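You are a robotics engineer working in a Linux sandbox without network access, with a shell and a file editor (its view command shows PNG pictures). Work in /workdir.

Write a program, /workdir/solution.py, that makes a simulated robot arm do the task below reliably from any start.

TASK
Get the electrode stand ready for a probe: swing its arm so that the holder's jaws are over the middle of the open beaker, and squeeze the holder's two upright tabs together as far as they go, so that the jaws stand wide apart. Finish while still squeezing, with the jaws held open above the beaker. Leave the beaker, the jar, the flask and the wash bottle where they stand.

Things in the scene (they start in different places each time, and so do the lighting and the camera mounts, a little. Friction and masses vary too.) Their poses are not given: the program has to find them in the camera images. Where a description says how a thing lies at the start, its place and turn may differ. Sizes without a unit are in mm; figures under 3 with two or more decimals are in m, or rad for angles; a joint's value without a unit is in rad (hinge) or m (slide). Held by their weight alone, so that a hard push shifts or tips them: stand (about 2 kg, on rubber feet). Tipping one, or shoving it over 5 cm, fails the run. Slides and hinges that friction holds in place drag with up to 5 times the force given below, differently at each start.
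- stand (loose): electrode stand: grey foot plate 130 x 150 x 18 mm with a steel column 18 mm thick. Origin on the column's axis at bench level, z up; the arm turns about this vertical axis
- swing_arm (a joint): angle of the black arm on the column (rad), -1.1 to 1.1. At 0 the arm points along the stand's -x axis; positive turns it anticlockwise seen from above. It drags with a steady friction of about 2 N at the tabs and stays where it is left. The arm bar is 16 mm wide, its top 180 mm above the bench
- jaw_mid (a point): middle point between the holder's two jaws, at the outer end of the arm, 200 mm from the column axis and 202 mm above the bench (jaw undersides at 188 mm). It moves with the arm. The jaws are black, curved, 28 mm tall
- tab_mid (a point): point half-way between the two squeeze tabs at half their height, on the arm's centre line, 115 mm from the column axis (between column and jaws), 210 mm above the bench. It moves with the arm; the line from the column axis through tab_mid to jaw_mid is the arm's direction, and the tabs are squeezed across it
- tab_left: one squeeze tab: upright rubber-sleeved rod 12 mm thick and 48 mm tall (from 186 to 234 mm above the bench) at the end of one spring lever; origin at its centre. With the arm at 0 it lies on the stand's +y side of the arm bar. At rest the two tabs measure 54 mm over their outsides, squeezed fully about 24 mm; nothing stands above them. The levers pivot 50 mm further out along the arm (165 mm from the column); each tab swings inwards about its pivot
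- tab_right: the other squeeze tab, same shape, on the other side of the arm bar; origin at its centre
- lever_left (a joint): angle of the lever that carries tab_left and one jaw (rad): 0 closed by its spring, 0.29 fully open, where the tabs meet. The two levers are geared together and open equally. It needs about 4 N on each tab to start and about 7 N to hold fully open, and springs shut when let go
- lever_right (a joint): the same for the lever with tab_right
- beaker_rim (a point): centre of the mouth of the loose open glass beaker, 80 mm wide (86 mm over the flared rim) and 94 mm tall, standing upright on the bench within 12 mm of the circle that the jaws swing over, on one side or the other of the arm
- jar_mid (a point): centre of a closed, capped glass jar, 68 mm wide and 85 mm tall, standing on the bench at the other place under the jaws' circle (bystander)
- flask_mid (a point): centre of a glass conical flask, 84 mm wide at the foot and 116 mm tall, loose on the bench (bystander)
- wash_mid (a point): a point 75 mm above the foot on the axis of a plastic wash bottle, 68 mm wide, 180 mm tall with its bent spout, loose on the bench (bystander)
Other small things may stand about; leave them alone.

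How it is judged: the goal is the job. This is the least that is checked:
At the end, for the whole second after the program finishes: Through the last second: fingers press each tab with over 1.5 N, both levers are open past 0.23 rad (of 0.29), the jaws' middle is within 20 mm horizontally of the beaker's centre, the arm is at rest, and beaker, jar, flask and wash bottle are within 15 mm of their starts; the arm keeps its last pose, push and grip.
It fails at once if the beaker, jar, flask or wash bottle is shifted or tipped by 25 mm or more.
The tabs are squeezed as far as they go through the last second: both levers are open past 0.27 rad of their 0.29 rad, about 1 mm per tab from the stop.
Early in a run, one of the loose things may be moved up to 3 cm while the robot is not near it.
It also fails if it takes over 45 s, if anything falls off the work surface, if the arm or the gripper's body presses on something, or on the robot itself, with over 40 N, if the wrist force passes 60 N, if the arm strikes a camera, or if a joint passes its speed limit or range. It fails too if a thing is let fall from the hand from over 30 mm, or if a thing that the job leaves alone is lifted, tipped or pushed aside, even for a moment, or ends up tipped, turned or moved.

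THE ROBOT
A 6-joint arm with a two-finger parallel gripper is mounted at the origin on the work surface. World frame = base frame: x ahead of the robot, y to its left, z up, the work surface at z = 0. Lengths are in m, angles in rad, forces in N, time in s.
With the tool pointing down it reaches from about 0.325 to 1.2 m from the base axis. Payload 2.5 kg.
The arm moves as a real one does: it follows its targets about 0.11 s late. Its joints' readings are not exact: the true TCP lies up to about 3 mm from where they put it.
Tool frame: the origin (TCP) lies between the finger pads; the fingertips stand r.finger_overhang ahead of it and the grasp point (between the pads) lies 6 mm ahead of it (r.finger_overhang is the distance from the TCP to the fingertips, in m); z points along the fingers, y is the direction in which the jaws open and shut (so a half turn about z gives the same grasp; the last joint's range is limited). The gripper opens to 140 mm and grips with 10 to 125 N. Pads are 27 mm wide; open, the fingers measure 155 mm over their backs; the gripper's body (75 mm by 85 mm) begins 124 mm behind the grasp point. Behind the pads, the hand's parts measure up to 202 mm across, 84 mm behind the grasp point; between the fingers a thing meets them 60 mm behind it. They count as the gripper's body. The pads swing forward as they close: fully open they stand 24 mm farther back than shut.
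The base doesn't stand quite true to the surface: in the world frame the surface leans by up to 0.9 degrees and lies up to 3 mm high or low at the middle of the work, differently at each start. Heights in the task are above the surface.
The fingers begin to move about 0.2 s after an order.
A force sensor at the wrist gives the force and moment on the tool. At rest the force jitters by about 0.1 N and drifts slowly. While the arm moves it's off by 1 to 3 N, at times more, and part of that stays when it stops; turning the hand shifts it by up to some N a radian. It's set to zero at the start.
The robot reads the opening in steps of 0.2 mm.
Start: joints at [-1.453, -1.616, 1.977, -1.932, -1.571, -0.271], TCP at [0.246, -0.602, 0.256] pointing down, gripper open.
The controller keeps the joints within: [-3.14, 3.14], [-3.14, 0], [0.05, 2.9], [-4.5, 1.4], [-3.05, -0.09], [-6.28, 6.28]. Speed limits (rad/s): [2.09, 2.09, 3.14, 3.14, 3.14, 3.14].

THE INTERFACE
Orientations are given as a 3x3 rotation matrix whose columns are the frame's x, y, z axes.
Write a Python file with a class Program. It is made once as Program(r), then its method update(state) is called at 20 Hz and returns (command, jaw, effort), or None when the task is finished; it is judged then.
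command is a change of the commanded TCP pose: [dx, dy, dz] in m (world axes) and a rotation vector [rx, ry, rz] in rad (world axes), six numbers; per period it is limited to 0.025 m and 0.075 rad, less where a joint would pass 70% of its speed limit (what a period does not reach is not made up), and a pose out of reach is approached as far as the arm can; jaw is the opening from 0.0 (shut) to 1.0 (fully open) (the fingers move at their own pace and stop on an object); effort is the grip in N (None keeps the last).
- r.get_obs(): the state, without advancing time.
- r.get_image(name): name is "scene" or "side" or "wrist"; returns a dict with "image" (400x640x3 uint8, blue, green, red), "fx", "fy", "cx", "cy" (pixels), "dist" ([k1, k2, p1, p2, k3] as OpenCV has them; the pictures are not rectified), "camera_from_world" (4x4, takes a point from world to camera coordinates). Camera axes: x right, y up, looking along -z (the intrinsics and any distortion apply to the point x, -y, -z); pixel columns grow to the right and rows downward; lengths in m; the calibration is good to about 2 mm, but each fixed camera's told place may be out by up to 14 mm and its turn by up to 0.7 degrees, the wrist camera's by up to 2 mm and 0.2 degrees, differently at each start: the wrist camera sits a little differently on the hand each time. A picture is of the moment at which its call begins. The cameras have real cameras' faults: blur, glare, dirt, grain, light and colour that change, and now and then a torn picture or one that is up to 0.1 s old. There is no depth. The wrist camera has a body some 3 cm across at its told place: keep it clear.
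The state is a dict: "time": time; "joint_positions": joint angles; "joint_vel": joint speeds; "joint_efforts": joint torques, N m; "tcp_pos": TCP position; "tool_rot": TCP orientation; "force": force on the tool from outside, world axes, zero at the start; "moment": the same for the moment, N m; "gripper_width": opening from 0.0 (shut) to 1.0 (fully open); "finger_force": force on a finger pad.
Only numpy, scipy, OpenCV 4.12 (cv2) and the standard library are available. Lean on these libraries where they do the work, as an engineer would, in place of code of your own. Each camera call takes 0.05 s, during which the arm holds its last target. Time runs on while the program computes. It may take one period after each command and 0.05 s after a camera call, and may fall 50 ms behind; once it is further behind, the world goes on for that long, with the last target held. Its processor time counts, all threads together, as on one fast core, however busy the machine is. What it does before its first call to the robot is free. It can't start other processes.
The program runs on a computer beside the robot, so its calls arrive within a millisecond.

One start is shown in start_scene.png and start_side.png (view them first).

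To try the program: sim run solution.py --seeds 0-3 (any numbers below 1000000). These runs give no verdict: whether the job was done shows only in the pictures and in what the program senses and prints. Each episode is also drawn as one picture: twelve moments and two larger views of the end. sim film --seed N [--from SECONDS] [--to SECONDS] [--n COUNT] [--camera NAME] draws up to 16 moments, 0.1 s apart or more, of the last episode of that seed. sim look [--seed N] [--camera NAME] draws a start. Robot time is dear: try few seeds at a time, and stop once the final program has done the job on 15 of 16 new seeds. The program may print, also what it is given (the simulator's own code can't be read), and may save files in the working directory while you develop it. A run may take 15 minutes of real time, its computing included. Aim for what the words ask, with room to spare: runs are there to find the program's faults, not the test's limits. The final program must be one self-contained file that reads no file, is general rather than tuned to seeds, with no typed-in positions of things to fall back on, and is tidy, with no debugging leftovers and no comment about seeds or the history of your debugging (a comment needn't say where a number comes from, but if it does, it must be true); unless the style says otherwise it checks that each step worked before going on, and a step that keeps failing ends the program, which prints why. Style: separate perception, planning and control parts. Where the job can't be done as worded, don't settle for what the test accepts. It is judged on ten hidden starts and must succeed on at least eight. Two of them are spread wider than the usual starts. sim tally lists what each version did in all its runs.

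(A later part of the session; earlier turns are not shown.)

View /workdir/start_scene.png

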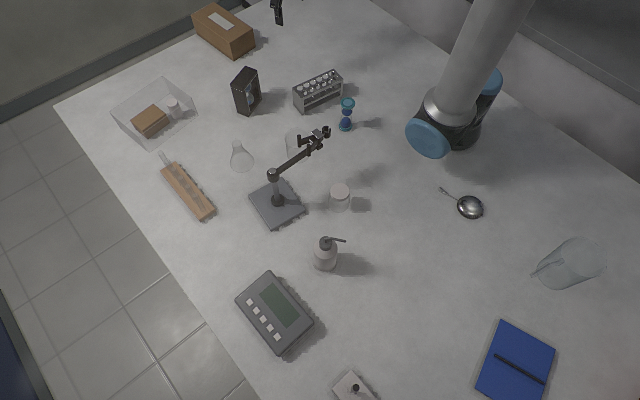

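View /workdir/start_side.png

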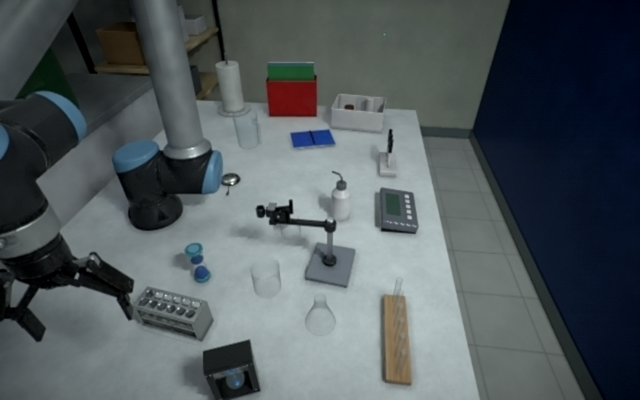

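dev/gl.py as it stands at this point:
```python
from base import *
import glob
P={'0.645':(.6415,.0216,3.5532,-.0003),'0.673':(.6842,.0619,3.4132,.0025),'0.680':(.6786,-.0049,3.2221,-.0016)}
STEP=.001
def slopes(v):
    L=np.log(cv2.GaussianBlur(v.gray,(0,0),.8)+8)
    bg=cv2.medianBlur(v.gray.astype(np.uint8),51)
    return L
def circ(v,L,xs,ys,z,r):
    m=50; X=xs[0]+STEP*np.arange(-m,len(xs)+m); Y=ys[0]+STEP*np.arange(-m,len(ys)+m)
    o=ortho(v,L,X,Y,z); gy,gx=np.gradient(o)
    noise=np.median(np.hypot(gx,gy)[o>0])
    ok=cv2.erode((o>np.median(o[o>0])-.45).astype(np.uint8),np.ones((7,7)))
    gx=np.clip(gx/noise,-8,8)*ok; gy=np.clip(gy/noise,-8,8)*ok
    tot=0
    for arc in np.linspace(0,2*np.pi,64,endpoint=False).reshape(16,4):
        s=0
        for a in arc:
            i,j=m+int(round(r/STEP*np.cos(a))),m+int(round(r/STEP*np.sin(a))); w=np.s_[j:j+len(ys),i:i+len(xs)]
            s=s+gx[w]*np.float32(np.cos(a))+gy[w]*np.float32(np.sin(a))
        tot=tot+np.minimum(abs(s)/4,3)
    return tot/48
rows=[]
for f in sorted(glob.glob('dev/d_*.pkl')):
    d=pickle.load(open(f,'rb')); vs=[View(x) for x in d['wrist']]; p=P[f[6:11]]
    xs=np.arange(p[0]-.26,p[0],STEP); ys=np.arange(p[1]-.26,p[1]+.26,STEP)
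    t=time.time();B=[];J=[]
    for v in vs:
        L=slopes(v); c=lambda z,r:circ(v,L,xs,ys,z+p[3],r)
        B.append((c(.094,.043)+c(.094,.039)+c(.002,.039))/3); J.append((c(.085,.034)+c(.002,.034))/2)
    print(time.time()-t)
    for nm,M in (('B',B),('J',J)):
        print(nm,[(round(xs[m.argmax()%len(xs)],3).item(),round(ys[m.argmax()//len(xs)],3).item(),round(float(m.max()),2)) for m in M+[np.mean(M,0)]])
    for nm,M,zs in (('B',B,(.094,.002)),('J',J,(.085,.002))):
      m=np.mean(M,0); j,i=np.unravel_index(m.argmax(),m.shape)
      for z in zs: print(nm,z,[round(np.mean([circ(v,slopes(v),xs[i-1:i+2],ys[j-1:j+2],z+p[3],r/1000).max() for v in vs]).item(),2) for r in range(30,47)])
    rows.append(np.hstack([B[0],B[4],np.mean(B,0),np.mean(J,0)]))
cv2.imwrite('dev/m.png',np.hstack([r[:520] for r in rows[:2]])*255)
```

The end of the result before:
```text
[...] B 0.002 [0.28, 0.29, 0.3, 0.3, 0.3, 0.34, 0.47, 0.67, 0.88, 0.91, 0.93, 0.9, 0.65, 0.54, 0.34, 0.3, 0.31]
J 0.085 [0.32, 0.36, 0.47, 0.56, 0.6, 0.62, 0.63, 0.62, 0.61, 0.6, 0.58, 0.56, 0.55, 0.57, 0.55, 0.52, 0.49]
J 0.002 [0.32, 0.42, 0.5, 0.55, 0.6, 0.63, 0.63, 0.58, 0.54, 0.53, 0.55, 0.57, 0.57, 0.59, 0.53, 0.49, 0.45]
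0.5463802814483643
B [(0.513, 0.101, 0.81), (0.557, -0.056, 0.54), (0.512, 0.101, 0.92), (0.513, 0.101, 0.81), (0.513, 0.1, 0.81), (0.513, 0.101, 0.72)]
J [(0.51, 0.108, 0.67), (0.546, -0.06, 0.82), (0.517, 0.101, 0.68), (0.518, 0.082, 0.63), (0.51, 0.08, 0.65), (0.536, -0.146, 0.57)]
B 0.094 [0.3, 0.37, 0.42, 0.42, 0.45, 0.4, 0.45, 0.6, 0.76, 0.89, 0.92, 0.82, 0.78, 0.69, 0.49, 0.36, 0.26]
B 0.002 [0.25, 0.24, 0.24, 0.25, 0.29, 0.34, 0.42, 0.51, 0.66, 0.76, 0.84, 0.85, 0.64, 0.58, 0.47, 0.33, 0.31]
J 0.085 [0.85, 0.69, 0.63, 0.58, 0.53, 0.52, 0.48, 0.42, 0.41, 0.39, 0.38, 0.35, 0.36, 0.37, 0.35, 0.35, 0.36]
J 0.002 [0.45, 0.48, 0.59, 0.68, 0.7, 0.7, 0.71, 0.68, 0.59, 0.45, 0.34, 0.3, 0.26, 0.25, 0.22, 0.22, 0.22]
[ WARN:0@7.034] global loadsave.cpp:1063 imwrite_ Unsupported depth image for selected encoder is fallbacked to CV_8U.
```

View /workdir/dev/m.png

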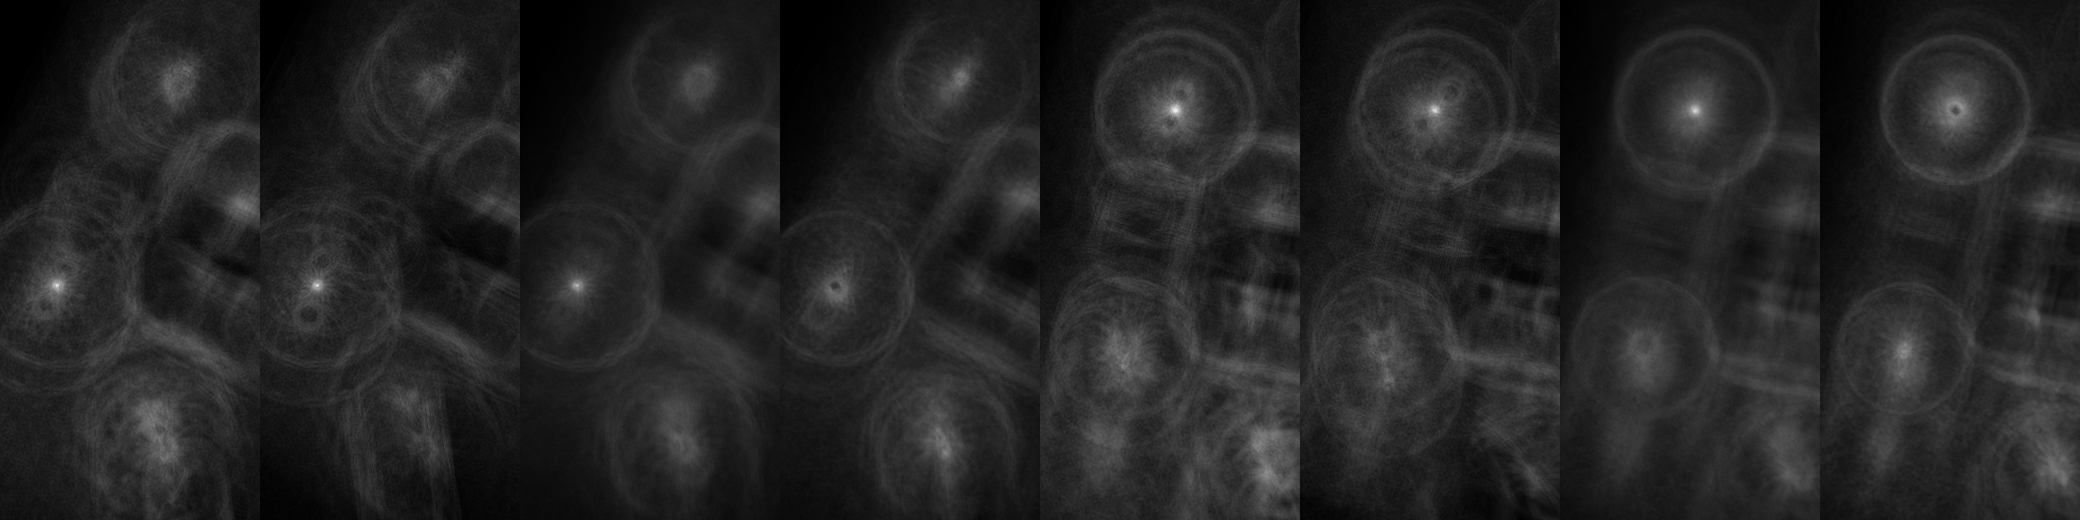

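```bash
cd /workdir; cat > solution.py <<'E'
"""Swing an electrode stand's arm over a beaker and hold its jaws open.

The fixed cameras find the stand roughly; the wrist camera then measures the
stand and the beaker.  The hand squeezes the two tabs from above, carries them
round the column, checks the jaws against the beaker and keeps squeezing.
"""
from dataclasses import dataclass, replace

import cv2
import numpy as np
from scipy import ndimage, optimize
from scipy.spatial.transform import Rotation

PERIOD = 0.05
UP = np.array([0.0, 0.0, 1.0])
GRIPPER_STROKE = 0.140

# The stand, in the arm's frame: x along the arm, z up from the bench.
JAW_REACH = 0.200
JAW_RADIUS = 0.013
JAW_HEIGHTS = (0.188, 0.216)
JAW_SPREAD = 0.0103           # how far each jaw moves sideways when fully open
TAB_REACH = 0.115
TAB_OFFSET = 0.021
TAB_RADIUS = 0.0057
TAB_HEIGHTS = (0.186, 0.234)
TABS_SQUEEZED = 0.024         # width over the tabs at their stop
HUB_RADIUS = 0.017
HUB_HEIGHTS = (0.159, 0.183)
BAR_HALF_WIDTH = 0.0075
BAR_HEIGHTS = (0.167, 0.180)
COLLAR_HEIGHT = 0.024

# The beaker's visible circles as (height, radius): flared rim, mouth, foot.
BEAKER_CIRCLES = ((0.094, 0.0425), (0.094, 0.0393), (0.002, 0.0395))


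class StepFailed(Exception):
    """A step did not work; the message says why."""


def wrap(angle):
    return (angle + np.pi) % (2 * np.pi) - np.pi


def heading(angle):
    return np.array([np.cos(angle), np.sin(angle), 0.0])


@dataclass(frozen=True)
class Stand:
    """The column's foot and the world direction in which the arm points."""
    x: float
    y: float
    z: float
    angle: float

    def to_world(self, points):
        turn = Rotation.from_rotvec(UP * self.angle).as_matrix()
        return np.asarray(points) @ turn.T + [self.x, self.y, self.z]

    def jaws(self):
        return self.to_world([JAW_REACH, 0, 0])[:2]

    def shifted(self, change):
        return Stand(*(np.array([self.x, self.y, self.z, self.angle]) + change))


# --------------------------------------------------------------------------
# Perception
# --------------------------------------------------------------------------

class View:
    """The mean of a few pictures from a camera at rest, with its calibration."""

    def __init__(self, shots):
        shot = shots[-1]
        self.gray = np.mean([s["image"].mean(axis=2) for s in shots], axis=0).astype(np.float32)
        self.focal = np.array([shot["fx"], shot["fy"]])
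        self.centre = np.array([shot["cx"], shot["cy"]])
        self.dist = np.asarray(shot["dist"], float)
        self.from_world = (np.diag([1.0, -1, -1, 1]) @ shot["camera_from_world"])[:3]

    def project(self, points):
        """World points (..., 3) to pixels; cv2.projectPoints is too slow for whole grids."""
        p = points @ self.from_world[:, :3].T + self.from_world[:, 3]
        depth = np.maximum(p[..., 2], 1e-3)
        x, y = (np.clip(p[..., i] / depth, -1.2, 1.2) for i in (0, 1))
        k1, k2, p1, p2, k3 = self.dist
        r2 = x * x + y * y
        radial = 1 + r2 * (k1 + r2 * (k2 + r2 * k3))
        bent = np.stack([x * radial + 2 * p1 * x * y + p2 * (r2 + 2 * x * x),
                         y * radial + 2 * p2 * x * y + p1 * (r2 + 2 * y * y)], axis=-1)
        return bent * self.focal + self.centre

    def top_down(self, image, xs, ys, z):
        """Resample `image` on a level world grid at height z; zero where unseen."""
        x, y = np.meshgrid(xs, ys)
        return sample(image, self.project(np.stack([x, y, np.full_like(x, z)], axis=-1)))

    def log_gray(self, sigma):
        return np.log(cv2.GaussianBlur(self.gray, (0, 0), sigma) + 8)


def sample(image, pixels):
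    return cv2.remap(image, pixels.astype(np.float32), None, cv2.INTER_LINEAR, borderValue=0)


def peak_index(scores):
    return np.unravel_index(np.argmax(scores), scores.shape)


def arm_scores(view, xs, ys, angles):
    """How much a black arm shows at each (angle, y, x) of its column."""
    surround = cv2.morphologyEx(cv2.GaussianBlur(view.gray, (0, 0), 1.5),
                                cv2.MORPH_CLOSE, np.ones((21, 21), np.uint8))
    dark = np.clip(1 - cv2.GaussianBlur(view.gray, (0, 0), 0.7) / (surround + 1), 0, 0.6)
    bar, holder, collar = (view.top_down(dark, xs, ys, z) for z in
                           (np.mean(BAR_HEIGHTS), np.mean(JAW_HEIGHTS), COLLAR_HEIGHT))
    # (layer, along the arm, across it, weight): dark parts count for, dark flanks against.
    probes = [(collar, 0, 0, 1), (bar, 0, 0, 1), (bar, -0.04, 0, -1),
              (holder, 0.145, 0, 1), (holder, JAW_REACH, 0, 1)]
    for along in (0.025, 0.045, 0.065, 0.085):
        probes += [(bar, along, 0, 1), (bar, along, 0.025, -0.5), (bar, along, -0.025, -0.5)]
    scores = np.zeros((len(angles), len(ys), len(xs)), np.float32)
    for score, angle in zip(scores, angles):
        for layer, along, across, weight in probes:
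            offset = along * heading(angle) + across * heading(angle + np.pi / 2)
            i, j = np.round(offset[:2] / (xs[1] - xs[0])).astype(int)
            score += weight * np.roll(layer, (-j, -i), (0, 1))
    return scores / sum(weight for *_, weight in probes if weight > 0)


def find_stand(views):
    """Rough pose of the stand from the fixed cameras, searched over the arm's reach."""
    xs, ys = np.arange(0.2, 1.2, 0.005), np.arange(-0.8, 0.8, 0.005)
    angles = np.radians(np.arange(0, 360, 4))
    slack = (3, 9, 9)  # cells by which the cameras' calibrations may disagree
    scores = [arm_scores(view, xs, ys, angles) for view in views]
    total = np.mean([ndimage.maximum_filter(s, slack, mode="wrap") for s in scores], axis=0)
    if total.max() < 0.25:
        raise StepFailed("the fixed cameras do not show the stand")
    k, j, i = peak_index(ndimage.uniform_filter(total, slack, mode="wrap"))
    return Stand(xs[i], ys[j], 0.0, angles[k])


def rod(x, y, radius, heights):
    turn = np.linspace(0, 2 * np.pi, 32, endpoint=False)
    return np.array([[x + radius * np.cos(a), y + radius * np.sin(a), z]
                     for z in heights for a in turn])


def stand_parts():
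    """Convex black parts as (corners, directions in degrees in which their edge is free)."""
    parts = []
    for side in (1, -1):
        parts += [(rod(TAB_REACH, side * TAB_OFFSET, TAB_RADIUS, TAB_HEIGHTS),
                   side * np.arange(60, 241, 15)),
                  (rod(JAW_REACH, 0, JAW_RADIUS, JAW_HEIGHTS), side * np.arange(35, 146, 10)),
                  (rod(0, 0, HUB_RADIUS, HUB_HEIGHTS), side * np.arange(70, 180, 10))]
        parts += [(np.array([[x, side * BAR_HALF_WIDTH, z] for z in BAR_HEIGHTS]), [side * 90])
                  for x in np.arange(0.03, 0.101, 0.007)]
    return parts


def open_jaw_parts():
    return [(rod(JAW_REACH, side * JAW_SPREAD, JAW_RADIUS, JAW_HEIGHTS),
             side * np.arange(45, 156, 5)) for side in (1, -1)]


def outline(view, stand, parts):
    """The parts' silhouette: points in the arm's frame and outward normals in the picture."""
    base = view.project(stand.to_world([[0.1, 0, 0.2], [0.11, 0, 0.2], [0.1, 0.01, 0.2]]))
    axes = base[1:] - base[0]
    points, normals = [], []
    for corners, degrees in parts:
        turn = np.radians(degrees)
        outward = np.column_stack([np.cos(turn), np.sin(turn)]) @ axes
        outward /= np.linalg.norm(outward, axis=1, keepdims=True)
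        points.append(corners[np.argmax(view.project(stand.to_world(corners)) @ outward.T, axis=0)])
        normals.append(outward)
    return np.vstack(points), np.vstack(normals)


def search_outline(view, guess, parts, reach, turns):
    """Best match of the silhouette on a grid of shifts and turns about `guess`."""
    slope_v, slope_u = np.gradient(view.log_gray(1.5))
    steps = np.arange(-reach, reach + 1e-6, 0.002)
    shifts = np.array([[x, y, 0] for x in steps for y in steps])
    best_score, best = -np.inf, guess
    for turn in turns:
        stand = guess.shifted([0, 0, 0, turn])
        points, normals = outline(view, stand, parts)
        pixels = view.project(stand.to_world(points) + shifts[:, None])
        slope = sample(slope_u, pixels) * normals[:, 0] + sample(slope_v, pixels) * normals[:, 1]
        score = np.clip(slope, -0.08, 0.08).mean(axis=1)
        if score.max() > best_score:
            best_score, best = score.max(), stand.shifted([*shifts[score.argmax()], 0])
    return best


def refine_outline(view, stand, parts, free):
    """Fit the first `free` pose values to dark-to-light edges; returns the share that fit too."""
    image = view.log_gray(0.8)
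    for window in (5, 4, 3, 2.5):
        points, normals = outline(view, stand, parts)
        pixels = view.project(stand.to_world(points))
        offsets = np.arange(-window - 0.5, window + 0.6, 0.25)
        profile = sample(np.exp(image), pixels[:, None] + normals[:, None] * offsets[:, None])
        rise = (profile[:, 4:] - profile[:, :-4]) / (profile.mean(axis=1, keepdims=True) + 1)
        seen = (rise.max(axis=1) > 0.05) & (profile.min(axis=1) > 7)
        if seen.sum() < 12:
            return stand, 0.0
        edges = pixels + normals * offsets[2:-2][rise.argmax(axis=1), None]

        def misfit(change, start=stand):
            moved = start.shifted(np.pad(change, (0, 4 - free)))
            return np.sum((view.project(moved.to_world(points)) - edges) * normals, axis=1)[seen]

        fit = optimize.least_squares(misfit, np.zeros(free), loss="cauchy",
                                     f_scale=window / 4, x_scale=0.001, max_nfev=12)
        stand = stand.shifted(np.pad(fit.x, (0, 4 - free)))
    return stand, np.sum(np.abs(fit.fun) < 1.2) / len(points)


def measure_stand(view, guess):
    """Pose of the stand from one wrist view, or None if its outline is not there."""
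    parts = stand_parts()
    for reach, turn in ((0.008, 0.025), (0.07, 0.25)):
        start = search_outline(view, guess, parts, reach, np.arange(-turn, turn + 1e-6, 0.025))
        stand, share = refine_outline(view, start, parts, free=4)
        if share > 0.6 and abs(stand.z) < 0.015:
            return stand
    return None


def measure_open_jaws(view, guess):
    """Middle of the open jaws, or None if they are not seen standing wide apart."""
    parts = open_jaw_parts()
    start = search_outline(view, guess, parts, 0.03, [0.0])
    stand, share = refine_outline(view, start, parts, free=2)
    return stand.jaws() if share > 0.6 else None


def beaker_scores(view, xs, ys, bench):
    """Share of the beaker's circles that shows as an edge, for each centre on a 1 mm grid.

    Glass edges may be lighter or darker than the bench, so slopes are summed
    along short arcs and only the size of each sum counts.
    """
    step, margin, cap = 0.001, 45, 3.0
    wide_x, wide_y = (g[0] + step * np.arange(-margin, len(g) + margin) for g in (xs, ys))
    image = view.log_gray(0.8)
    arcs = np.linspace(0, 2 * np.pi, 64, endpoint=False).reshape(16, 4)
    total = np.zeros((len(ys), len(xs)), np.float32)
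    for height, radius in BEAKER_CIRCLES:
        layer = view.top_down(image, wide_x, wide_y, bench + height)
        seen = layer > 0
        if not seen.any():
            continue
        slope_y, slope_x = np.gradient(layer)
        not_black = (layer > np.median(layer[seen]) - 0.45).astype(np.uint8)
        grain = np.median(np.hypot(slope_x, slope_y)[seen]) + 1e-6
        gain = cv2.erode(not_black, np.ones((7, 7), np.uint8)) / grain
        slope_x, slope_y = (np.clip(s * gain, -8, 8) for s in (slope_x, slope_y))
        for arc in arcs:
            radial = 0
            for angle in arc:
                cos, sin = float(np.cos(angle)), float(np.sin(angle))
                i, j = (margin + round(radius / step * c) for c in (cos, sin))
                cells = np.s_[j:j + len(ys), i:i + len(xs)]
                radial = radial + slope_x[cells] * cos + slope_y[cells] * sin
            total += np.minimum(np.abs(radial) / len(arc), cap)
    return total / (cap * len(arcs) * len(BEAKER_CIRCLES))


def beaker_peak(views, xs, ys, bench, allowed=True):
    """Best beaker centre, or None unless it stands out; the smaller jar makes no sharp peak."""
    scores = np.mean([beaker_scores(view, xs, ys, bench) for view in views], axis=0)
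    sharp = (cv2.GaussianBlur(scores, (0, 0), 1) - cv2.GaussianBlur(scores, (0, 0), 10)) * allowed
    j, i = peak_index(sharp)
    x, y = np.meshgrid(xs, ys)
    rival = sharp[np.hypot(x - xs[i], y - ys[j]) > 0.02].max()
    if sharp[j, i] < max(0.12, 1.4 * rival):
        return None
    return np.array([xs[i], ys[j]])


def find_beaker(views, stand):
    """The beaker's centre, searched along the circle that the jaws swing over."""
    swing, slack = 1.6, 0.045
    arc = np.array([replace(stand, angle=stand.angle + a).jaws()
                    for a in np.linspace(-swing, swing, 30)])
    xs, ys = (np.arange(c.min() - slack, c.max() + slack, 0.001) for c in arc.T)
    x, y = np.meshgrid(xs - stand.x, ys - stand.y)
    allowed = ((np.abs(np.hypot(x, y) - JAW_REACH) < slack)
               & (np.abs(wrap(np.arctan2(y, x) - stand.angle)) < swing))
    return beaker_peak(views, xs, ys, stand.z, allowed)


def refind_beaker(view, near, bench):
    """The beaker's centre in one view, close to where it last stood."""
    xs, ys = (c + np.arange(-0.04, 0.0405, 0.001) for c in near)
    return beaker_peak([view], xs, ys, bench)


# --------------------------------------------------------------------------
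# Planning
# --------------------------------------------------------------------------

# TCP places in the arm's frame.  The hand's x axis points along the arm, which
# sets the fingers across the tabs and the wrist camera over the jaws.
OVERVIEW = (0.10, 0.0, 0.40)
SIDE_VIEWS = ((0.11, 0.09, 0.36), (0.11, -0.09, 0.36))
ABOVE_TABS = (TAB_REACH, 0.0, 0.30)
FINGERTIP_HEIGHT = BAR_HEIGHTS[1] + 0.016


def grasp_place(finger_overhang):
    return TAB_REACH - 0.001, 0.0, FINGERTIP_HEIGHT + finger_overhang


def swing_angle(stand, jaws, beaker):
    """Turn about the column that brings the jaws nearest to the beaker's centre."""
    def bearing(point):
        return np.arctan2(point[1] - stand.y, point[0] - stand.x)
    return wrap(bearing(beaker) - bearing(jaws))


def ease(duration):
    """Shares of a move, one per period, that start and stop gently."""
    t = np.linspace(0, 1, int(np.ceil(duration / PERIOD)) + 1)
    return np.diff(t * t * (3 - 2 * t))


# --------------------------------------------------------------------------
# Control
# --------------------------------------------------------------------------

class Hand:
    """Motions of the downward-pointing hand, as generators of one command per period."""
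    TURN_RATE = 0.8        # rad/s, mean
    SWING_RATE = 0.2       # rad/s, mean
    GIVE = 0.0006          # m/s for each N that the stand pushes back with
    DEAD_BAND = 1.0        # N
    LEAN = 2.0             # N down on the stand, to keep it on its feet

    def __init__(self, state):
        self.state = state
        self.opening = GRIPPER_STROKE
        self.effort = 20.0
        self.force_zero = np.zeros(3)

    @property
    def width(self):
        return self.state["gripper_width"] * GRIPPER_STROKE

    @property
    def force(self):
        return self.state["force"] - self.force_zero

    @property
    def yaw(self):
        return np.arctan2(self.state["tool_rot"][1, 0], self.state["tool_rot"][0, 0])

    def command(self, shift=(0, 0, 0), turn=(0, 0, 0)):
        return np.concatenate([shift, turn]), self.opening / GRIPPER_STROKE, self.effort

    def wait(self, duration):
        for _ in range(round(duration / PERIOD)):
            yield self.command()

    def move(self, position, yaw, speed=0.22, force_limit=25.0):
        """Straight move through free space, repeated if the controller cut it short."""
        goal = Rotation.from_euler("xz", [np.pi, yaw])
        self.force_zero = self.state["force"].copy()
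        for _ in range(4):
            shift = position - self.state["tcp_pos"]
            turn = (goal * Rotation.from_matrix(self.state["tool_rot"]).inv()).as_rotvec()
            distance, angle = np.linalg.norm(shift), np.linalg.norm(turn)
            if distance < 0.0005 and angle < 0.003:
                return
            for share in ease(max(distance / speed, angle / self.TURN_RATE, 0.5)):
                if np.linalg.norm(self.force) > force_limit:
                    raise StepFailed("the hand ran into something")
                yield self.command(shift * share, turn * share)
            yield from self.wait(0.35)
        raise StepFailed("the hand cannot reach its place")

    def give_way(self, direction, wanted=0.0):
        """This period's shift along `direction` that eases the force towards `wanted`."""
        excess = self.force @ direction - wanted
        excess -= np.clip(excess, -self.DEAD_BAND, self.DEAD_BAND)
        return direction * np.clip(excess, -10, 10) * self.GIVE * PERIOD

    def squeeze(self, effort):
        """Shut the fingers until they stop, giving way along the arm and in height."""
        self.force_zero = self.state["force"].copy()
        self.opening, self.effort = 0.0, effort
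        widths = []
        while len(widths) < 14 or np.ptp(widths[-8:]) > 0.0003:
            if len(widths) * PERIOD > 4:
                raise StepFailed("the fingers do not come to rest")
            widths.append(self.width)
            yield self.command(self.give_way(heading(self.yaw)) + self.give_way(UP, self.LEAN))

    def swing(self, centre, angle):
        """Carry the hand round an upright axis, giving way along the arm and in height."""
        spoke = self.state["tcp_pos"] - [*centre, 0]
        shares = ease(max(abs(angle) / self.SWING_RATE, 0.6))
        for share in np.concatenate([shares, np.zeros(8)]):
            if np.linalg.norm(self.force) > 35:
                raise StepFailed("the stand's arm is blocked")
            turn = UP * angle * share
            shift = Rotation.from_rotvec(turn).apply(spoke) - spoke
            shift += self.give_way(heading(self.yaw)) + self.give_way(UP, self.LEAN)
            spoke += shift
            yield self.command(shift, turn)


# --------------------------------------------------------------------------
# The job
# --------------------------------------------------------------------------

class Program:
    GRIP = 30.0
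    APPROACH_OPENING = 0.080

    def __init__(self, r):
        self.robot = r
        self.hand = Hand(r.get_obs())
        self.steps = self.job()

    def update(self, state):
        self.hand.state = state
        try:
            return next(self.steps, None)
        except StepFailed as why:
            print(f"Stopped: {why}.")
            return None

    def look(self, camera="wrist"):
        return View([self.robot.get_image(camera) for _ in range(3)])

    def go(self, stand, place, **limits):
        yield from self.hand.move(stand.to_world(place), stand.angle, **limits)

    def job(self):
        stand = find_stand([self.look("scene"), self.look("side")])
        here = self.hand.state["tcp_pos"]
        yield from self.hand.move(np.array([*here[:2], OVERVIEW[2]]), self.hand.yaw)
        stand, beaker = yield from self.survey(stand)
        stand, beaker = yield from self.grasp(stand, beaker)
        yield from self.align(stand, beaker)

    def survey(self, stand):
        yield from self.go(stand, OVERVIEW)
        views = [self.look()]
        stand = measure_stand(views[0], stand)
        for place in SIDE_VIEWS:
            yield from self.go(stand, place)
            views.append(self.look())
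        return stand, find_beaker(views, stand)

    def grasp(self, stand, beaker):
        yield from self.go(stand, ABOVE_TABS)
        view = self.look()
        stand = measure_stand(view, stand)
        print(stand, beaker, refind_beaker(view, beaker, stand.z))
        self.hand.opening = self.APPROACH_OPENING
        yield from self.go(stand, ABOVE_TABS)
        yield from self.hand.wait(0.5)
        yield from self.go(stand, grasp_place(self.robot.finger_overhang), speed=0.06, force_limit=8)
        yield from self.hand.squeeze(self.GRIP)
        print(self.hand.width, stand.jaws(), measure_open_jaws(self.look(), stand))
        return stand, beaker

    def align(self, stand, beaker):
        angle = swing_angle(stand, stand.jaws(), beaker)
        yield from self.hand.swing((stand.x, stand.y), angle)
        stand = stand.shifted([0, 0, 0, angle])
        view = self.look()
        print(angle, self.hand.width, stand.jaws(), measure_open_jaws(view, stand), refind_beaker(view, beaker, stand.z))
        yield from self.hand.wait(1)
E
cat > dev/log.py <<'E'

import pickle, time as _t
_Base=Program
class Program(_Base):
    def __init__(s,r):
        s.L={'st':[],'views':[]}; super().__init__(r)
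    def look(s,camera='wrist'):
        shots=[s.robot.get_image(camera) for _ in range(3)]
        s.L['views'].append((camera,s.hand.state['time'],shots)); return View(shots)
    def update(s,st):
        try: c=super().update(st)
        except Exception as e:
            import traceback; print(traceback.format_exc()); c=None
        s.L['st'].append(dict(st,f=s.hand.force,cmd=c))
        if c is None:
            s.L['end']={n:s.robot.get_image(n) for n in ('scene','side','wrist')}
            name='/workdir/dev/logs/%d.pkl'%(_t.time()*1000%1e9)
            pickle.dump(s.L,open(name,'wb')); print(name)
        return c
E
mkdir -p dev/logs
cat > dev/off.py <<'E'
import sys,glob,pickle,time; sys.path.insert(0,'.')
from solution import *
for f in sorted(glob.glob('dev/d_*.pkl')):
    d=pickle.load(open(f,'rb')); t=time.process_time()
    s=find_stand([View([x]) for x in d['fixed']]); print(s,time.process_time()-t)
    vs=[View([x]) for x in d['wrist']]
    for v in vs:
        t=time.process_time(); m=measure_stand(v,s); print('  ',m and np.round([m.x,m.y,m.z,m.angle],4),m and m.to_world([.115,0,0]).round(4),time.process_time()-t)
    t=time.process_time(); b=find_beaker(vs[:3],m); print(b,time.process_time()-t,[refind_beaker(v,b,m.z) for v in vs])
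E
python3 dev/off.py
```

```text
Stand(x=np.float64(0.6500000000000004), y=np.float64(0.020000000000000684), z=0.0, angle=np.float64(3.5604716740684323)) 0.78793531
   [ 6.4160e-01  2.1700e-02 -1.5000e-03  3.5539e+00] [ 0.5362 -0.0244 -0.0015] 0.030530500000000016
   [ 6.424e-01  2.210e-02 -1.900e-03  3.545e+00] [ 0.5367 -0.023  -0.0019] 0.02990230000000005
   None None 0.7865228800000001
   [ 6.4140e-01  2.2300e-02 -2.4000e-03  3.5566e+00] [ 0.5362 -0.0241 -0.0024] 0.028961500000000306
   [ 6.4180e-01  2.1600e-02 -1.6000e-03  3.5523e+00] [ 0.5363 -0.0243 -0.0016] 0.031039610000000106
[0.43784533 0.04656255] 0.27444051000000025 [array([0.43784533, 0.04656255]), array([0.43984533, 0.04756255]), array([0.43584533, 0.04556255]), array([0.43784533, 0.04756255]), array([0.43784533, 0.04756255])]
Stand(x=np.float64(0.6750000000000005), y=np.float64(0.06000000000000072), z=0.0, angle=np.float64(3.351032163829113)) 0.66404372
   [6.8410e-01 6.1600e-02 3.1000e-03 3.4131e+00] [0.5733 0.0308 0.0031] 0.711958756
   [6.8510e-01 6.2300e-02 2.8000e-03 3.4127e+00] [0.5743 0.0315 0.0028] 0.03031720999999976
   [0.6827 0.0619 0.0036 3.4149] [0.5719 0.0309 0.0036] 0.029647019999999635
   [6.8390e-01 6.2000e-02 3.2000e-03 3.4126e+00] [0.5731 0.0312 0.0032] 0.028196959999999827
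   [6.8410e-01 6.1700e-02 2.4000e-03 3.4125e+00] [0.5733 0.0309 0.0024] 0.7061667299999996
[ 0.55908332 -0.08825368] 0.23838422000000037 [array([ 0.55908332, -0.08825368]), array([ 0.56008332, -0.08825368]), array([ 0.55808332, -0.08825368]), array([ 0.55908332, -0.08825368]), array([ 0.55908332, -0.08825368])]
Stand(x=np.float64(0.6800000000000004), y=np.float64(0.010000000000000675), z=0.0, angle=np.float64(3.2114058236695664)) 0.7155697999999999
   [ 6.7860e-01 -5.1000e-03 -1.2000e-03  3.2196e+00] [ 0.564  -0.0141 -0.0012] 0.7215611500000003
   [ 6.8010e-01 -4.9000e-03 -9.0000e-04  3.2192e+00] [ 0.5654 -0.0138 -0.0009] 0.032439450000000036
   [ 6.7690e-01 -4.6000e-03 -2.0000e-04  3.2186e+00] [ 5.622e-01 -1.340e-02 -2.000e-04] 0.7164308500000001
   [ 6.7850e-01 -4.7000e-03 -1.0000e-03  3.2234e+00] [ 0.5639 -0.0141 -0.001 ] 0.7139078589999999
   [ 6.7870e-01 -5.6000e-03 -1.6000e-03  3.2196e+00] [ 0.564  -0.0145 -0.0016] 0.6973523000000004
[0.5127096  0.10143878] 0.2120728500000002 [array([0.5127096 , 0.10143878]), array([0.5147096 , 0.10343878]), array([0.5117096 , 0.10143878]), array([0.5127096 , 0.10143878]), array([0.5127096 , 0.10143878])]
```

```bash
cd /workdir; cat solution.py dev/log.py > dev/run.py; sim run dev/run.py --seeds 3-5
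cat > dev/plot.py <<'E'
import sys,glob,pickle,cv2,numpy as np
fs=sorted(glob.glob('dev/logs/*.pkl'))[-int(sys.argv[1]):]
rows=[]
for f in fs:
    L=pickle.load(open(f,'rb')); st=L['st']
    i0=next((i for i,s in enumerate(st) if s['cmd'] is not None and s['cmd'][1]==0),len(st)-1)
    if len(sys.argv)>2:
      print(f)
      for s in st[i0-4::int(sys.argv[2])]:
        R=s['tool_rot']; print('%.2f w%.1f ff%.1f'%(s['time'],s['gripper_width']*140,s['finger_force']),'F',(R.T@s['f']*[1,1,-1]).round(1),'M',(R.T@s['moment']).round(2),'z%.1f'%(s['tcp_pos'][2]*1000))
    rows.append(np.hstack([L['views'][-2][2][0]['image'],L['end']['wrist']['image'],cv2.resize(L['end']['side']['image'][130:330,160:480],None,fx=2,fy=2)]))
cv2.imwrite('dev/m.png',np.vstack(rows))
E
python3 dev/plot.py 3 5
```

View /workdir/dev/m.png

```text
seed 3: ran (20.19 s, 0.99 s of it while the program computed)
  peaks (forces smoothed over 0.04 s; joint_speed as a share of its limit): {'wrist_N': 12.38, 'joint_speed': 0.54}
  printed:
    Stand(x=np.float64(0.6307818919743616), y=np.float64(-0.15656724399888577), z=np.float64(-0.004267647791284449), angle=np.float64(2.9697787482499085)) [ 0.47760997 -0.28167715] [ 0.47760997 -0.28267715]
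    0.020625 [ 0.43372664 -0.12237328] [ 0.43095939 -0.12202662]
    0.856711533523745 0.02046 [ 0.47588513 -0.28308599] None [ 0.47960997 -0.28067715]
    /workdir/dev/logs/216835590.pkl
seed 4: ran (19.77 s, 0.87 s of it while the program computed)
  peaks (forces smoothed over 0.04 s; joint_speed as a share of its limit): {'wrist_N': 13.1, 'joint_speed': 0.46}
  printed:
    Stand(x=np.float64(0.7196082692578156), y=np.float64(0.049361601872453566), z=np.float64(-0.00027089960813990465), angle=np.float64(3.2899916289294606)) [ 0.58170979 -0.09432716] [ 0.58170979 -0.09332716]
    0.020625 [0.52180646 0.01979062] [0.51890186 0.01913373]
    0.657559303533684 0.020625 [ 0.58112424 -0.0949373 ] [ 0.581129   -0.09471955] [ 0.58170979 -0.09232716]
    /workdir/dev/logs/216837543.pkl
seed 5: ran (20.1 s, 1.05 s of it while the program computed)
  peaks (forces smoothed over 0.04 s; joint_speed as a share of its limit): {'wrist_N': 13.62, 'joint_speed': 0.55}
  printed:
    Stand(x=np.float64(0.695407151932704), y=np.float64(-0.02997894816518131), z=np.float64(-0.002768779326802148), angle=np.float64(2.5684257198293867)) [ 0.50262797 -0.08692939] [ 0.50262797 -0.08692939]
    0.020625 [0.5273696  0.07848017] [0.52556423 0.080451  ]
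    0.8604147848683041 0.020625 [ 0.50360171 -0.08664173] [ 0.49991335 -0.08012085] [ 0.50362797 -0.08792939]
    /workdir/dev/logs/216836642.pkl
seed 3 drawn, picture: /workdir/pics/film_7_3.png
seed 4 drawn, picture: /workdir/pics/film_7_4.png
seed 5 drawn, picture: /workdir/pics/film_7_5.png
3 run
dev/logs/216835590.pkl
11.69 w80.0 ff0.0 F [-0.1  0.  -0.1] M [ 0.03  0.01 -0.  ] z216.8
11.94 w80.0 ff0.0 F [ 0.2 -0.1  0.2] M [ 0.02  0.   -0.01] z216.7
12.19 w57.6 ff0.0 F [-0.1 -0.1  0.1] M [ 0.03 -0.   -0.01] z216.6
12.44 w20.6 ff29.5 F [-2.6  0.7  6.6] M [-0.44 -0.94 -0.04] z217.9
12.69 w20.6 ff29.3 F [-3.8  0.2  2.6] M [-0.17 -1.42 -0.03] z218.1
13.09 w20.6 ff29.4 F [-2.9  1.8  4.3] M [-0.81 -1.07  0.01] z218.2
13.34 w20.6 ff29.5 F [-2.   4.7  5.4] M [-1.8  -0.76  0.06] z218.3
13.59 w20.6 ff29.4 F [-1.9  4.7  4.2] M [-1.8  -0.57  0.06] z218.5
13.84 w20.6 ff29.4 F [0.6 5.2 5.2] M [-1.98  0.28  0.13] z218.7
14.09 w20.6 ff29.1 F [0.7 4.1 2.4] M [-1.49  0.06  0.22] z218.8
14.34 w20.5 ff29.1 F [-0.3  3.1  1.7] M [-1.25  0.09  0.32] z218.8
14.59 w20.5 ff29.1 F [0.2 2.2 2. ] M [-1.01  0.15  0.42] z218.7
14.84 w20.5 ff29.1 F [0.9 1.2 1.5] M [-0.78  0.21  0.49] z218.7
15.09 w20.5 ff29.1 F [0.5 0.9 1.5] M [-0.57  0.24  0.55] z218.8
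15.34 w20.5 ff29.1 F [0.3 0.9 1.2] M [-0.4   0.27  0.61] z218.8
15.59 w20.5 ff29.1 F [0.5 0.4 0.9] M [-0.28  0.29  0.62] z218.8
15.84 w20.5 ff29.1 F [0.4 0.2 1.2] M [-0.21  0.31  0.65] z218.8
16.09 w20.5 ff29.1 F [0.9 0.4 0.9] M [-0.16  0.34  0.66] z218.8
16.34 w20.5 ff29.1 F [ 0.3 -0.1  1.5] M [-0.13  0.35  0.66] z218.8
16.59 w20.5 ff29.1 F [0.3 0.3 2. ] M [-0.11  0.37  0.67] z218.9
16.84 w20.5 ff29.1 F [-0.3  0.2  1.7] M [-0.1   0.38  0.69] z218.9
17.09 w20.5 ff29.1 F [-0.   0.2  2.3] M [-0.1   0.39  0.69] z218.9
17.34 w20.5 ff29.1 F [0.1 0.1 2.2] M [-0.1   0.39  0.69] z218.9
17.59 w20.5 ff29.1 F [0.  0.  2.1] M [-0.11  0.39  0.68] z218.9
17.99 w20.5 ff29.1 F [0.1 0.2 2.1] M [-0.12  0.38  0.69] z218.9
18.24 w20.5 ff29.1 F [0.1 0.1 2.2] M [-0.12  0.39  0.69] z218.9
18.49 w20.5 ff29.1 F [ 0.2 -0.1  2.2] M [-0.12  0.4   0.68] z218.9
18.74 w20.5 ff29.1 F [0.1 0.1 2.2] M [-0.12  0.38  0.69] z218.9
dev/logs/216836642.pkl
11.55 w80.0 ff0.0 F [ 0.  -0.2 -0.3] M [ 0.07 -0.18 -0.07] z218.3
11.80 w80.0 ff0.0 F [-0.1  0.   0.1] M [ 0.07 -0.17 -0.07] z218.2
12.05 w57.6 ff0.0 F [-0.1  0.3  0.1] M [ 0.06 -0.18 -0.07] z218.1
12.30 w20.6 ff29.6 F [-3.4 -3.5  6.4] M [ 1.17 -1.46 -0.03] z219.5
12.55 w20.6 ff29.5 F [-4.5 -2.7  3. ] M [ 0.79 -1.72 -0.02] z219.7
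12.95 w20.6 ff29.5 F [-3.6 -0.8  3.6] M [ 0.18 -1.44 -0.  ] z219.8
13.20 w20.6 ff29.6 F [-2.4  4.3  3.6] M [-1.46 -0.99  0.06] z219.9
13.45 w20.6 ff29.6 F [-0.7  5.1  5.3] M [-1.73 -0.26  0.07] z220.1
13.70 w20.6 ff29.4 F [-0.5  4.   2.6] M [-1.43 -0.26  0.17] z220.1
13.95 w20.6 ff29.3 F [-0.5  3.4  2.8] M [-1.23 -0.17  0.27] z220.1
14.20 w20.6 ff29.2 F [0.  3.  2.3] M [-1.   -0.13  0.37] z220.1
14.45 w20.6 ff29.2 F [-0.1  1.9  2.1] M [-0.76 -0.11  0.46] z220.0
14.70 w20.6 ff29.2 F [0.1 1.4 1.3] M [-0.52 -0.11  0.51] z219.9
14.95 w20.6 ff29.2 F [-0.2  0.6  0.4] M [-0.38 -0.1   0.54] z219.8
15.20 w20.6 ff29.2 F [0.9 0.5 0.4] M [-0.32 -0.12  0.56] z219.7
15.45 w20.6 ff29.2 F [-0.1  0.5  0.4] M [-0.35 -0.12  0.55] z219.6
15.70 w20.6 ff29.2 F [-0.2  0.4 -0.1] M [-0.33 -0.12  0.57] z219.5
15.95 w20.6 ff29.2 F [0.2 0.9 0.5] M [-0.33 -0.14  0.57] z219.4
16.20 w20.6 ff29.2 F [-0.2  0.7  0.1] M [-0.32 -0.17  0.57] z219.3
16.45 w20.6 ff29.2 F [-0.7  0.7  0.5] M [-0.33 -0.17  0.57] z219.3
16.70 w20.6 ff29.2 F [-0.2  0.7  0.8] M [-0.35 -0.15  0.57] z219.2
16.95 w20.6 ff29.2 F [-0.2  0.7  0.9] M [-0.32 -0.16  0.58] z219.2
17.20 w20.6 ff29.2 F [-0.2  0.8  0.9] M [-0.33 -0.15  0.59] z219.2
17.45 w20.6 ff29.2 F [-0.2  0.9  0.9] M [-0.34 -0.14  0.59] z219.2
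17.85 w20.6 ff29.2 F [-0.2  0.9  1.2] M [-0.34 -0.14  0.59] z219.2
18.10 w20.6 ff29.2 F [-0.2  1.   1. ] M [-0.34 -0.13  0.59] z219.2
18.35 w20.6 ff29.2 F [-0.4  0.9  1.1] M [-0.35 -0.13  0.59] z219.2
18.60 w20.6 ff29.2 F [-0.3  0.8  1. ] M [-0.35 -0.13  0.58] z219.2
dev/logs/216837543.pkl
12.27 w80.0 ff0.0 F [-0.   0.2 -0.2] M [-0.09 -0.05 -0.01] z220.8
12.52 w80.0 ff0.0 F [-0.  -0.  -0.2] M [-0.09 -0.05 -0.01] z220.7
12.77 w57.6 ff0.0 F [-0.  -0.  -0.1] M [-0.08 -0.04 -0.01] z220.6
13.02 w20.6 ff29.5 F [-2.4  3.1  7.1] M [-1.09 -1.   -0.  ] z221.9
13.27 w20.6 ff29.3 F [-3.5  2.2  3.1] M [-0.82 -1.46 -0.01] z222.1
13.67 w20.6 ff29.4 F [-3.1  3.7  4.3] M [-1.33 -1.24  0.04] z222.2
13.92 w20.6 ff29.4 F [-3.2  3.5  3.6] M [-1.35 -1.23  0.04] z222.3
14.17 w20.6 ff29.4 F [-3.5  3.7  3.7] M [-1.47 -1.23  0.02] z222.3
14.42 w20.6 ff29.4 F [-3.4  3.8  4. ] M [-1.53 -1.22  0.01] z222.4
14.67 w20.6 ff29.4 F [-3.5  4.1  3.2] M [-1.54 -1.33  0.  ] z222.5
14.92 w20.6 ff29.4 F [-3.7  3.6  3.3] M [-1.55 -1.33  0.02] z222.6
15.17 w20.6 ff29.4 F [-3.2  3.4  3.4] M [-1.53 -1.37  0.03] z222.6
15.42 w20.6 ff29.4 F [-2.9  3.4  4.3] M [-1.54 -1.27  0.05] z222.7
15.67 w20.6 ff29.4 F [-2.4  3.2  3.1] M [-1.52 -1.11  0.05] z222.7
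15.92 w20.6 ff29.4 F [-2.   3.3  3. ] M [-1.53 -1.09  0.05] z222.7
16.17 w20.6 ff29.4 F [-1.7  3.8  3.3] M [-1.51 -1.07  0.06] z222.7
16.42 w20.6 ff29.5 F [-1.6  3.7  3.3] M [-1.51 -1.04  0.07] z222.7
16.67 w20.6 ff29.5 F [-1.6  3.2  3. ] M [-1.49 -1.02  0.07] z222.7
16.92 w20.6 ff29.5 F [-1.2  3.3  3. ] M [-1.49 -0.88  0.07] z222.7
17.17 w20.6 ff29.5 F [-1.1  3.5  3. ] M [-1.47 -0.86  0.07] z222.7
17.57 w20.6 ff29.5 F [-1.   3.5  2.9] M [-1.47 -0.87  0.08] z222.7
17.82 w20.6 ff29.5 F [-1.1  3.4  2.9] M [-1.47 -0.87  0.08] z222.7
18.07 w20.6 ff29.5 F [-1.1  3.4  3. ] M [-1.48 -0.86  0.08] z222.7
18.32 w20.6 ff29.5 F [-1.1  3.5  3. ] M [-1.47 -0.87  0.06] z222.7
```

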